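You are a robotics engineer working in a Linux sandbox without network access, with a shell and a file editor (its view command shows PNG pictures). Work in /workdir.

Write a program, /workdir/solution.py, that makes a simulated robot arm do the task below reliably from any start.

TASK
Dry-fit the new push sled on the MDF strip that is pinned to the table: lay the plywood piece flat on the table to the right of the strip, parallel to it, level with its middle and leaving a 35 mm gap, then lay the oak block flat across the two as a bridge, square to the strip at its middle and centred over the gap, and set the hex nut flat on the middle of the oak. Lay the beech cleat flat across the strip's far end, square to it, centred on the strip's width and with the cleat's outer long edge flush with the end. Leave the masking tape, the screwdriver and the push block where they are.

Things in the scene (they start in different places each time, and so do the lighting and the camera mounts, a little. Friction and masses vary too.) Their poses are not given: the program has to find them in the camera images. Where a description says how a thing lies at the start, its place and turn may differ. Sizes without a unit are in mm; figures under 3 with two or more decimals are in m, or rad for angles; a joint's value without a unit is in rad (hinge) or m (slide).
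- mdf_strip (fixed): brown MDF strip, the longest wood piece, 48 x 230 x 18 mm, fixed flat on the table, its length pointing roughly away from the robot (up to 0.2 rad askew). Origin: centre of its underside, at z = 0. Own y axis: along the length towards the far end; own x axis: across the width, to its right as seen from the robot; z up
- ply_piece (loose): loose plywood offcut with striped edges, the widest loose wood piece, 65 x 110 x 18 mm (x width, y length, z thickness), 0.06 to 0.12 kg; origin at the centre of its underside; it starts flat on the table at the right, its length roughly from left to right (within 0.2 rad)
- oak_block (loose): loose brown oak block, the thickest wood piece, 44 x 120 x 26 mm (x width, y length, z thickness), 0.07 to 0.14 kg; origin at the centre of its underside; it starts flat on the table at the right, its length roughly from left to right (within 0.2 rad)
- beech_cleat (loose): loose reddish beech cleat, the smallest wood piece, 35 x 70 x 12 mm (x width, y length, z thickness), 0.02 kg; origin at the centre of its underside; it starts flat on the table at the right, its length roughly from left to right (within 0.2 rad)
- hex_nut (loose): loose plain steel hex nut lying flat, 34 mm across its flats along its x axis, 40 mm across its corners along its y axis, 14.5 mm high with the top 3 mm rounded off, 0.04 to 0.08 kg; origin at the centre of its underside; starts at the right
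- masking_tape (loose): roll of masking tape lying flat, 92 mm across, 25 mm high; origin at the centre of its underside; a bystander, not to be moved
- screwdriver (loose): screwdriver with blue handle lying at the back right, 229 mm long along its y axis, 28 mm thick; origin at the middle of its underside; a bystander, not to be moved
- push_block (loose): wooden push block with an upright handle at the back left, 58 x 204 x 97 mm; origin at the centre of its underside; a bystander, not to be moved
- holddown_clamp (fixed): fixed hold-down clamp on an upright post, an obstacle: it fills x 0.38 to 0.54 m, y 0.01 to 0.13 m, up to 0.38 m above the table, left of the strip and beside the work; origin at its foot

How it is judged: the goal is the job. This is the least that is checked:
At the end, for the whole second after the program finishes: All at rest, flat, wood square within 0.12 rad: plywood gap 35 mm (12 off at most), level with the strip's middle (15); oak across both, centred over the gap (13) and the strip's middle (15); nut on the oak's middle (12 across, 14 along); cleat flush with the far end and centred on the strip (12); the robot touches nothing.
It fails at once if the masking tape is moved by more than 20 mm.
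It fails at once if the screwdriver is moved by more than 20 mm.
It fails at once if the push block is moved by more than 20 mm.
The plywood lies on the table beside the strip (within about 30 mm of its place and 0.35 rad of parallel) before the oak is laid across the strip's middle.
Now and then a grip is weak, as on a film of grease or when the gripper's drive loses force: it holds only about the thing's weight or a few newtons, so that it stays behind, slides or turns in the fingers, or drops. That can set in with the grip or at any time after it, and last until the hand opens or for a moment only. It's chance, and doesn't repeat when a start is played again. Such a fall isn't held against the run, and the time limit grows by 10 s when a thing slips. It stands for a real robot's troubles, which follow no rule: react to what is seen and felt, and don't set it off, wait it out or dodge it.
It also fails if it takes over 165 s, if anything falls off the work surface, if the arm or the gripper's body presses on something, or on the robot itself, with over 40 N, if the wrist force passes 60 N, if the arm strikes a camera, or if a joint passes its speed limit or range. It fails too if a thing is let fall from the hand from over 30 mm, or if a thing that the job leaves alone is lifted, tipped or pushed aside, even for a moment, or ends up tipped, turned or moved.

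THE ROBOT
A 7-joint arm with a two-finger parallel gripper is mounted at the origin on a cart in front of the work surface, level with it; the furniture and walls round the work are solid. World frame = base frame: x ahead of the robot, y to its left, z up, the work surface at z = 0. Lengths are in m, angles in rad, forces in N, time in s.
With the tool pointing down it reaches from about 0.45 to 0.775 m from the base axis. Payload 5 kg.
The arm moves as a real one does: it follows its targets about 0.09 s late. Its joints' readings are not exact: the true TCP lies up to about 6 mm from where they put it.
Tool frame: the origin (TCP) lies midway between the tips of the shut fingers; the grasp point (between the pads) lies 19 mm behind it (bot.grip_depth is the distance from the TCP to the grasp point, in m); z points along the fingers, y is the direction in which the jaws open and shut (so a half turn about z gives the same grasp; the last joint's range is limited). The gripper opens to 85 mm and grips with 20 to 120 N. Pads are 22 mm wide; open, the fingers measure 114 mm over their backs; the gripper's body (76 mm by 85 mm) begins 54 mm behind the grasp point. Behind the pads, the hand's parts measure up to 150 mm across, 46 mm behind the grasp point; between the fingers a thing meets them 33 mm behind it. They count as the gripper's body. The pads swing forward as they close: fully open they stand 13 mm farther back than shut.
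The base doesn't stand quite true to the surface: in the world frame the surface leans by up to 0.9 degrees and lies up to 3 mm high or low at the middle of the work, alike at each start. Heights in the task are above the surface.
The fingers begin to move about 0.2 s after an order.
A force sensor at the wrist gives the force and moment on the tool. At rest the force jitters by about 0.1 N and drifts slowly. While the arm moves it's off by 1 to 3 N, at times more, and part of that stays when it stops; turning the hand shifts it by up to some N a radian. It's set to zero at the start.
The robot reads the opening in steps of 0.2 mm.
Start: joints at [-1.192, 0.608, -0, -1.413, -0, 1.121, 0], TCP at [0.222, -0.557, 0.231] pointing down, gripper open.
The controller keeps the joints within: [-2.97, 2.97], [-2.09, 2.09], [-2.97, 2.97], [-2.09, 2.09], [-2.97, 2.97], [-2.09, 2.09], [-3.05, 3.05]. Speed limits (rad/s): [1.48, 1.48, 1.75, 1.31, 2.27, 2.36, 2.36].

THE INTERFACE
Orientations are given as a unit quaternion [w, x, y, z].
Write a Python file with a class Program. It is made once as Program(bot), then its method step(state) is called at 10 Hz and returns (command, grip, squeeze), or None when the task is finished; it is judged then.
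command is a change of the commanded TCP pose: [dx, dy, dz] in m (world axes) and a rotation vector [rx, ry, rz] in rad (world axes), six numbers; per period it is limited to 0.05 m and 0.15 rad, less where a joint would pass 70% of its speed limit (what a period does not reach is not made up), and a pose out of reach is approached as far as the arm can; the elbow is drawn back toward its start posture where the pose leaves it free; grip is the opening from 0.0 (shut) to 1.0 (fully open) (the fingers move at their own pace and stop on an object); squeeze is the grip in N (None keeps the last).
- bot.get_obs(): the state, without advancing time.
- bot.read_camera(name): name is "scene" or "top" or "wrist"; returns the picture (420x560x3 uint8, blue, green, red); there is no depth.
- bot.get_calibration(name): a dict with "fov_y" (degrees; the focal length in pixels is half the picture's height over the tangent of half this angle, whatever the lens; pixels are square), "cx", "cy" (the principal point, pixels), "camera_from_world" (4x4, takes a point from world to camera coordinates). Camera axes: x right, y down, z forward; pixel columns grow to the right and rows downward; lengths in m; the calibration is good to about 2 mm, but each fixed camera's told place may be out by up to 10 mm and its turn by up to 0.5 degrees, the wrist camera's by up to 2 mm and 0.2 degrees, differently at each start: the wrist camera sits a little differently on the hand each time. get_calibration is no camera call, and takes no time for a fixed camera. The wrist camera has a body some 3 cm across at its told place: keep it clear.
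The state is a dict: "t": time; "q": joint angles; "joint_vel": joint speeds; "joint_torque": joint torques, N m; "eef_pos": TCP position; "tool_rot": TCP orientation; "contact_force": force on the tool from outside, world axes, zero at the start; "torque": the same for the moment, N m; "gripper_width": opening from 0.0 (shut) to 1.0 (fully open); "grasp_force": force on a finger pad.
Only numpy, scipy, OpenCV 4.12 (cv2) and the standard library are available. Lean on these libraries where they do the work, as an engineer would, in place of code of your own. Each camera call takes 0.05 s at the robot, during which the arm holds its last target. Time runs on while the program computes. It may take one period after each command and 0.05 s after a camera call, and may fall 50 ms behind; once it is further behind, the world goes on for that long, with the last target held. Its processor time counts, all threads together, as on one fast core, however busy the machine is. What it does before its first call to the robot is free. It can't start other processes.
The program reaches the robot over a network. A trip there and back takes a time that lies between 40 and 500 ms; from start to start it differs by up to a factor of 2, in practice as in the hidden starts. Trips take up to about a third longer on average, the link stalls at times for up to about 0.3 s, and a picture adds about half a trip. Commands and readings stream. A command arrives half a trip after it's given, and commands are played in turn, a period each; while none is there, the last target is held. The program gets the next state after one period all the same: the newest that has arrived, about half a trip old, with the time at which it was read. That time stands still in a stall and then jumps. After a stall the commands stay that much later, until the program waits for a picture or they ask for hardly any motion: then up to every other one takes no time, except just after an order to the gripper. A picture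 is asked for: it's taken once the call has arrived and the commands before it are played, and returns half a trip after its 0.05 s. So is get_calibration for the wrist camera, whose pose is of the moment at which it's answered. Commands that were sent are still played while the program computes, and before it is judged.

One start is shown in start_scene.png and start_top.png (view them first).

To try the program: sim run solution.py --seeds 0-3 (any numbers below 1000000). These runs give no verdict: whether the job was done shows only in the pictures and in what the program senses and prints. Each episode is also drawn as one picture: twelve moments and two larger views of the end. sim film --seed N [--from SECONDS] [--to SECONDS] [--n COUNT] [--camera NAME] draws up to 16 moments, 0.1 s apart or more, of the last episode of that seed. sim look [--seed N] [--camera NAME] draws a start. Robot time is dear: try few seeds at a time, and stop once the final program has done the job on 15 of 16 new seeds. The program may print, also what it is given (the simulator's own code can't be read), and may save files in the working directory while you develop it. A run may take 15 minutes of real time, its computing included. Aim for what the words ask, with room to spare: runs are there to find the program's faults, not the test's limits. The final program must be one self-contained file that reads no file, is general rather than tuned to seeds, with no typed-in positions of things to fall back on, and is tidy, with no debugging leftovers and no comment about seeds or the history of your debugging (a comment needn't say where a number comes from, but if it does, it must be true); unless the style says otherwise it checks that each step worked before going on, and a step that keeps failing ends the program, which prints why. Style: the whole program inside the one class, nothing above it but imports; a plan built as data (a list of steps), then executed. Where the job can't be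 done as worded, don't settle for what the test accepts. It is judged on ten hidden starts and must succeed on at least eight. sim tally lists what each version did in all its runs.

View /workdir/start_scene.png

View /workdir/start_top.png

```bash
cd /workdir; ls -la; sim --help; sim run --help; sim look --help; sim film --help; nproc; python3 -c "import cv2,scipy,numpy;print(cv2.__version__,scipy.__version__,numpy.__version__)"
```

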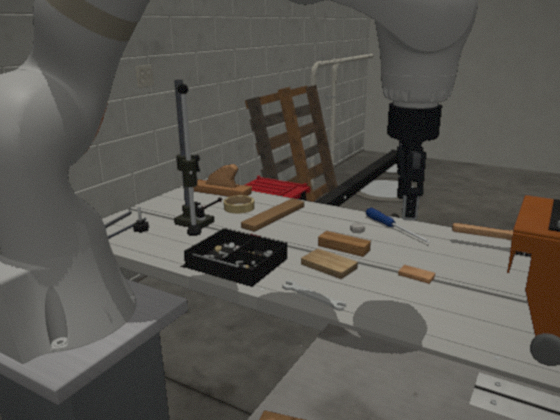

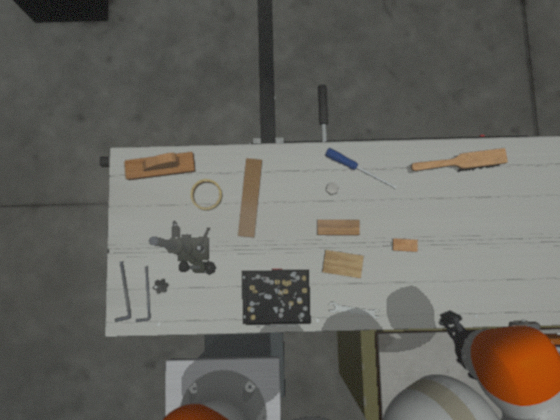

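```text
total 716
drwxr-xr-x  3 agent agent   4096 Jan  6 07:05 .
drwxr-xr-x 23 root  root    4096 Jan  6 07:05 ..
drwxr-xr-x  2 agent agent   4096 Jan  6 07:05 pics
-rw-r--r--  1 agent agent 367981 Jan  1  1970 start_scene.png
-rw-r--r--  1 agent agent 352215 Jan  1  1970 start_top.png
usage: sim [-h] {run,look,film,tally} ...

positional arguments:
  {run,look,film,tally}

options:
  -h, --help            show this help message and exit
usage: sim run [-h] [--seeds SEEDS] [--film] program

positional arguments:
  program

options:
  -h, --help     show this help message and exit
  --seeds SEEDS
  --film
usage: sim look [-h] [--seed SEED] [--camera CAMERA]

options:
  -h, --help       show this help message and exit
  --seed SEED
  --camera CAMERA
usage: sim film [-h] [--seed SEED] [--from START] [--to STOP] [--n N]
                [--camera CAMERA]

options:
  -h, --help       show this help message and exit
  --seed SEED
  --from START
  --to STOP
  --n N
  --camera CAMERA
4
4.12.0 1.16.1 2.3.5
```

```bash
cd /workdir; mkdir -p d; cat > probe.py <<'E'
import numpy as np, cv2, pickle, time
class Program:
    def __init__(s,bot):
        s.bot=bot
        np.set_printoptions(precision=4,suppress=True)
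        o=bot.get_obs(); print(o, bot.grip_depth, [a for a in dir(bot) if a[0]!='_'])
        D={'obs':o}
        for n in ['top','scene','wrist']:
            D[n]=(bot.read_camera(n),bot.get_calibration(n)); print(n,D[n][1], np.linalg.inv(D[n][1]['camera_from_world']), bot.get_obs()['t'])
            cv2.imwrite('d/p_%s.png'%n,D[n][0])
        pickle.dump(D,open('d/p0.pkl','wb'))
    def step(s,st): return None
E
sim run probe.py --seeds 0; for s in 1 2 3 4 5 6; do sim look --seed $s --camera top; done; ls pics
```

```text
seed 0: ran (1.97 s)
  peaks (forces smoothed over 0.04 s; joint_speed as a share of its limit): {'wrist_N': 0.04, 'joint_speed': 0.0}
  printed:
    {'t': 0.0, 'q': array([-1.192 ,  0.6078,  0.    , -1.4132,  0.    ,  1.1206,  0.    ]), 'joint_vel': array([-0.0032, -0.0015, -0.0027, -0.0001,  0.0016,  0.0052,  0.0006]), 'joint_torque': array([  0.36  , -58.5739,  -0.3306,  23.8214,  -0.627 ,   0.0087,
             0.0064]), 'eef_pos': array([ 0.2219, -0.5575,  0.2313]), 'tool_rot': array([-0.    ,  0.8276, -0.5613, -0.    ]), 'contact_force': array([0., 0., 0.]), 'torque': array([-0.0045, -0.0029, -0.0067]), 'grasp_force': 0.0, 'gripper_width': 1.0009953161592504} 0.0187 ['PlanningError', 'get_calibration', 'get_obs', 'grip_depth', 'read_camera']
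    top {'fov_y': 48.93838484764281, 'cx': 275.9685993917414, 'cy': 205.88703319016378, 'camera_from_world': array([[-0.0002, -1.    ,  0.0056, -0.1412],
           [-0.9911, -0.0006, -0.1333,  0.5741],
           [ 0.1333, -0.0056, -0.9911,  1.2677],
           [ 0.    ,  0.    ,  0.    ,  1.    ]])} [[-0.0002 -0.9911  0.1333  0.3999]
     [-1.     -0.0006 -0.0056 -0.1338]
     [ 0.0056 -0.1333 -0.9911  1.3338]
     [ 0.      0.      0.      1.    ]] 0.15
    scene {'fov_y': 46.27509669790362, 'cx': 286.2020652442255, 'cy': 206.82674939107645, 'camera_from_world': array([[ 0.4792, -0.8771, -0.0324, -0.4167],
           [-0.3452, -0.1544, -0.9258,  0.1894],
           [ 0.807 ,  0.4549, -0.3767,  0.9193],
           [ 0.    ,  0.    ,  0.    ,  1.    ]])} [[ 0.4792 -0.3452  0.807  -0.4768]
     [-0.8771 -0.1544  0.4549 -0.7544]
     [-0.0324 -0.9258 -0.3767  0.5081]
     [ 0.      0.      0.      1.    ]] 0.3417
    wrist {'fov_y': 48.978435284463174, 'cx': 280.5487355906778, 'cy': 207.4190346515963, 'camera_from_world': array([[-0.9289, -0.3704,  0.0003,  0.0033],
           [-0.3532,  0.886 ,  0.3004,  0.5328],
           [-0.1116,  0.2789, -0.9538,  0.5601],
           [ 0.    ,  0.    ,  0.    ,  1.    ]])} [[-0.9289 -0.3532 -0.1116  0.2538]
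     [-0.3704  0.886   0.2789 -0.6271]
     [ 0.0003  0.3004 -0.9538  0.3742]
     [ 0.      0.      0.      1.    ]] 0.625
1 run
picture: /workdir/pics/look_1.png
picture: /workdir/pics/look_2.png
picture: /workdir/pics/look_3.png
picture: /workdir/pics/look_4.png
picture: /workdir/pics/look_5.png
picture: /workdir/pics/look_6.png
look_1.png
look_2.png
look_3.png
look_4.png
look_5.png
look_6.png
```

```bash
cd /workdir; python3 -c "
import cv2,numpy as np
I=[cv2.imread('pics/look_%d.png'%i) for i in range(1,7)]
print(I[0].shape)
I=[cv2.resize(i[120:350,90:530],None,fx=2,fy=2,interpolation=cv2.INTER_CUBIC) for i in I]
cv2.imwrite('d/a.png',np.vstack([np.hstack(I[i:i+2]) for i in (0,2,4)]))
cv2.imwrite('d/b.png',np.hstack([cv2.resize(cv2.imread('d/p_%s.png'%n),None,fx=1.6,fy=1.6) for n in ('scene','wrist')]))"
```

View /workdir/d/a.png

View /workdir/d/b.png

```text
(420, 560, 3)
```

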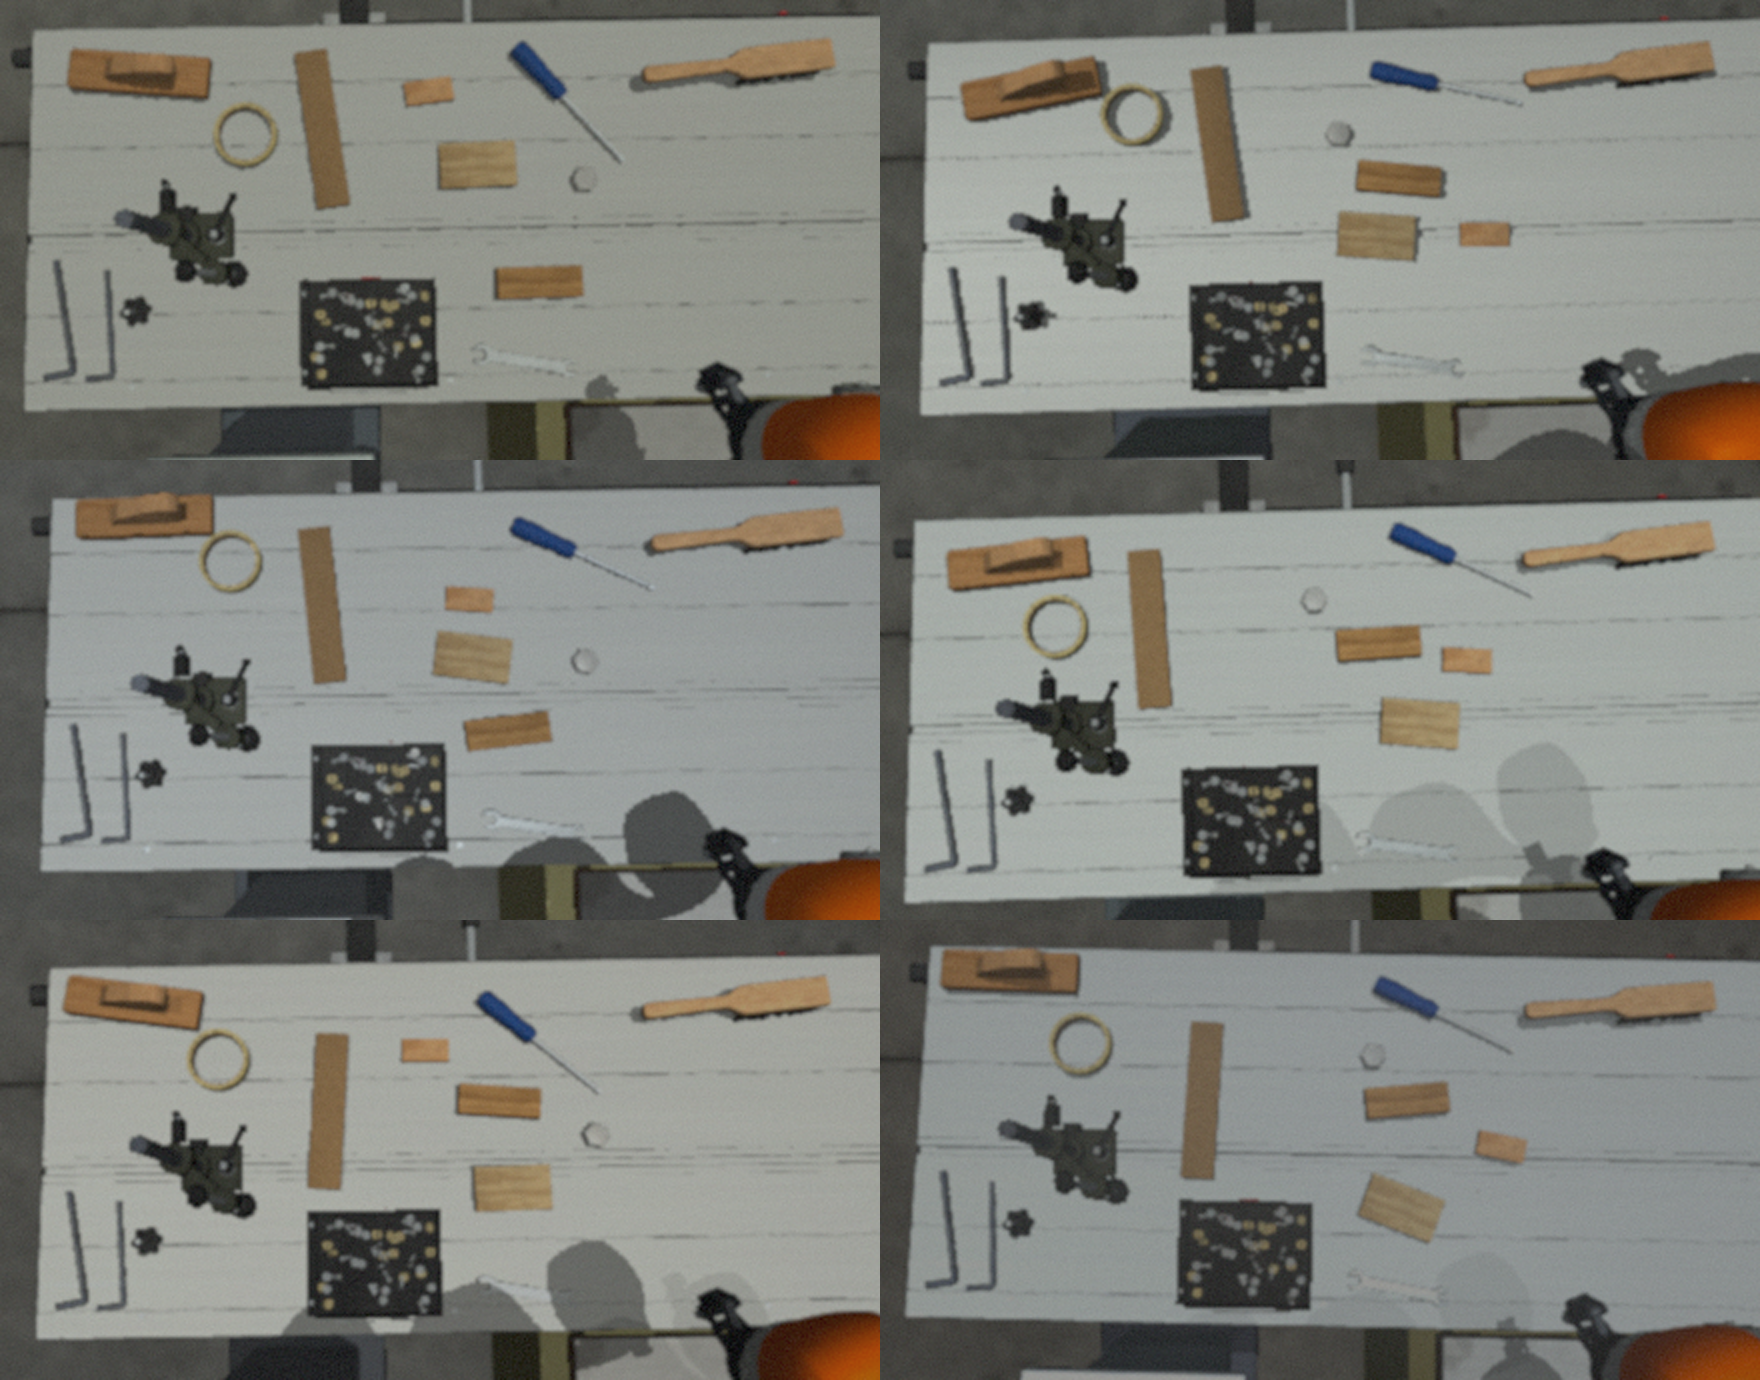

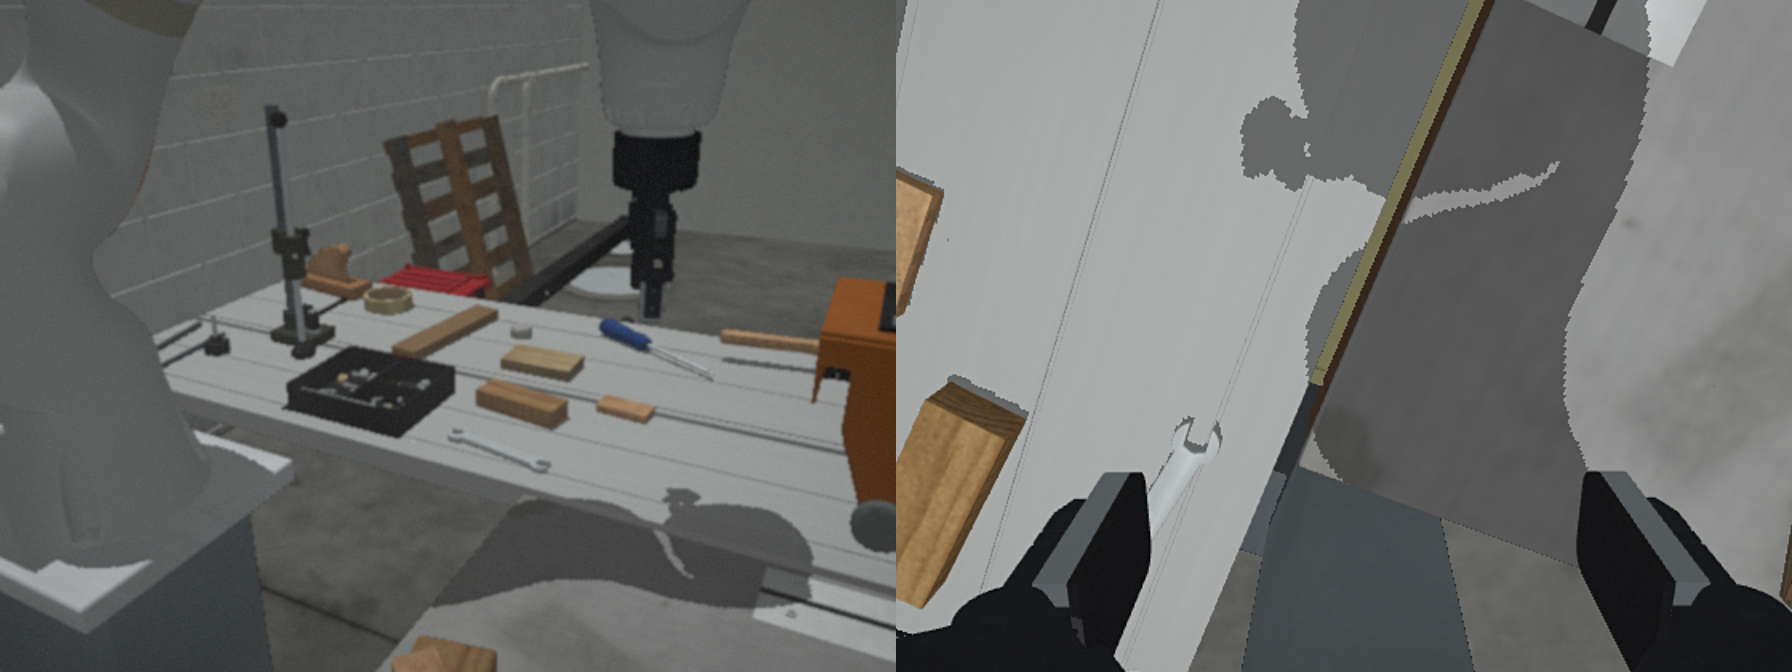

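```bash
cd /workdir; for s in $(seq 7 36); do sim look --seed $s --camera top >/dev/null; done; python3 -c "
import cv2,numpy as np
I=[cv2.imread('pics/look_%d.png'%i) for i in range(7,37)]
I=[cv2.resize(i[130:330,200:460],None,fx=1.3,fy=1.3,interpolation=cv2.INTER_CUBIC) for i in I]
cv2.imwrite('d/a.png',np.vstack([np.hstack(I[i:i+5]) for i in range(0,30,5)]))
import pickle
D=pickle.load(open('d/p0.pkl','rb'));im,c=D['top']
T=np.array(c['camera_from_world']);f=210/np.tan(np.radians(c['fov_y'])/2)
K=np.array([[f,0,c['cx']],[0,f,c['cy']],[0,0,1]])
H=K@np.c_[T[:3,0],T[:3,1],T[:3,3]+T[:3,2]*.018]@np.array([[0,-.001,.9],[-.001,0,.4],[0,0,1]])
o=cv2.warpPerspective(im,H,(1200,700),flags=cv2.WARP_INVERSE_MAP|cv2.INTER_CUBIC)
for k in range(0,1200,100): cv2.line(o,(k,0),(k,700),(0,0,255));cv2.putText(o,'%.1f'%(.4-k/1000),(k,15),0,.5,(0,255,255))
for k in range(0,700,100): cv2.line(o,(0,k),(1200,k),(0,0,255));cv2.putText(o,'%.1f'%(.9-k/1000),(0,k),0,.5,(0,255,255))
cv2.imwrite('d/b.png',o)
"
```

View /workdir/d/a.png

View /workdir/d/b.png

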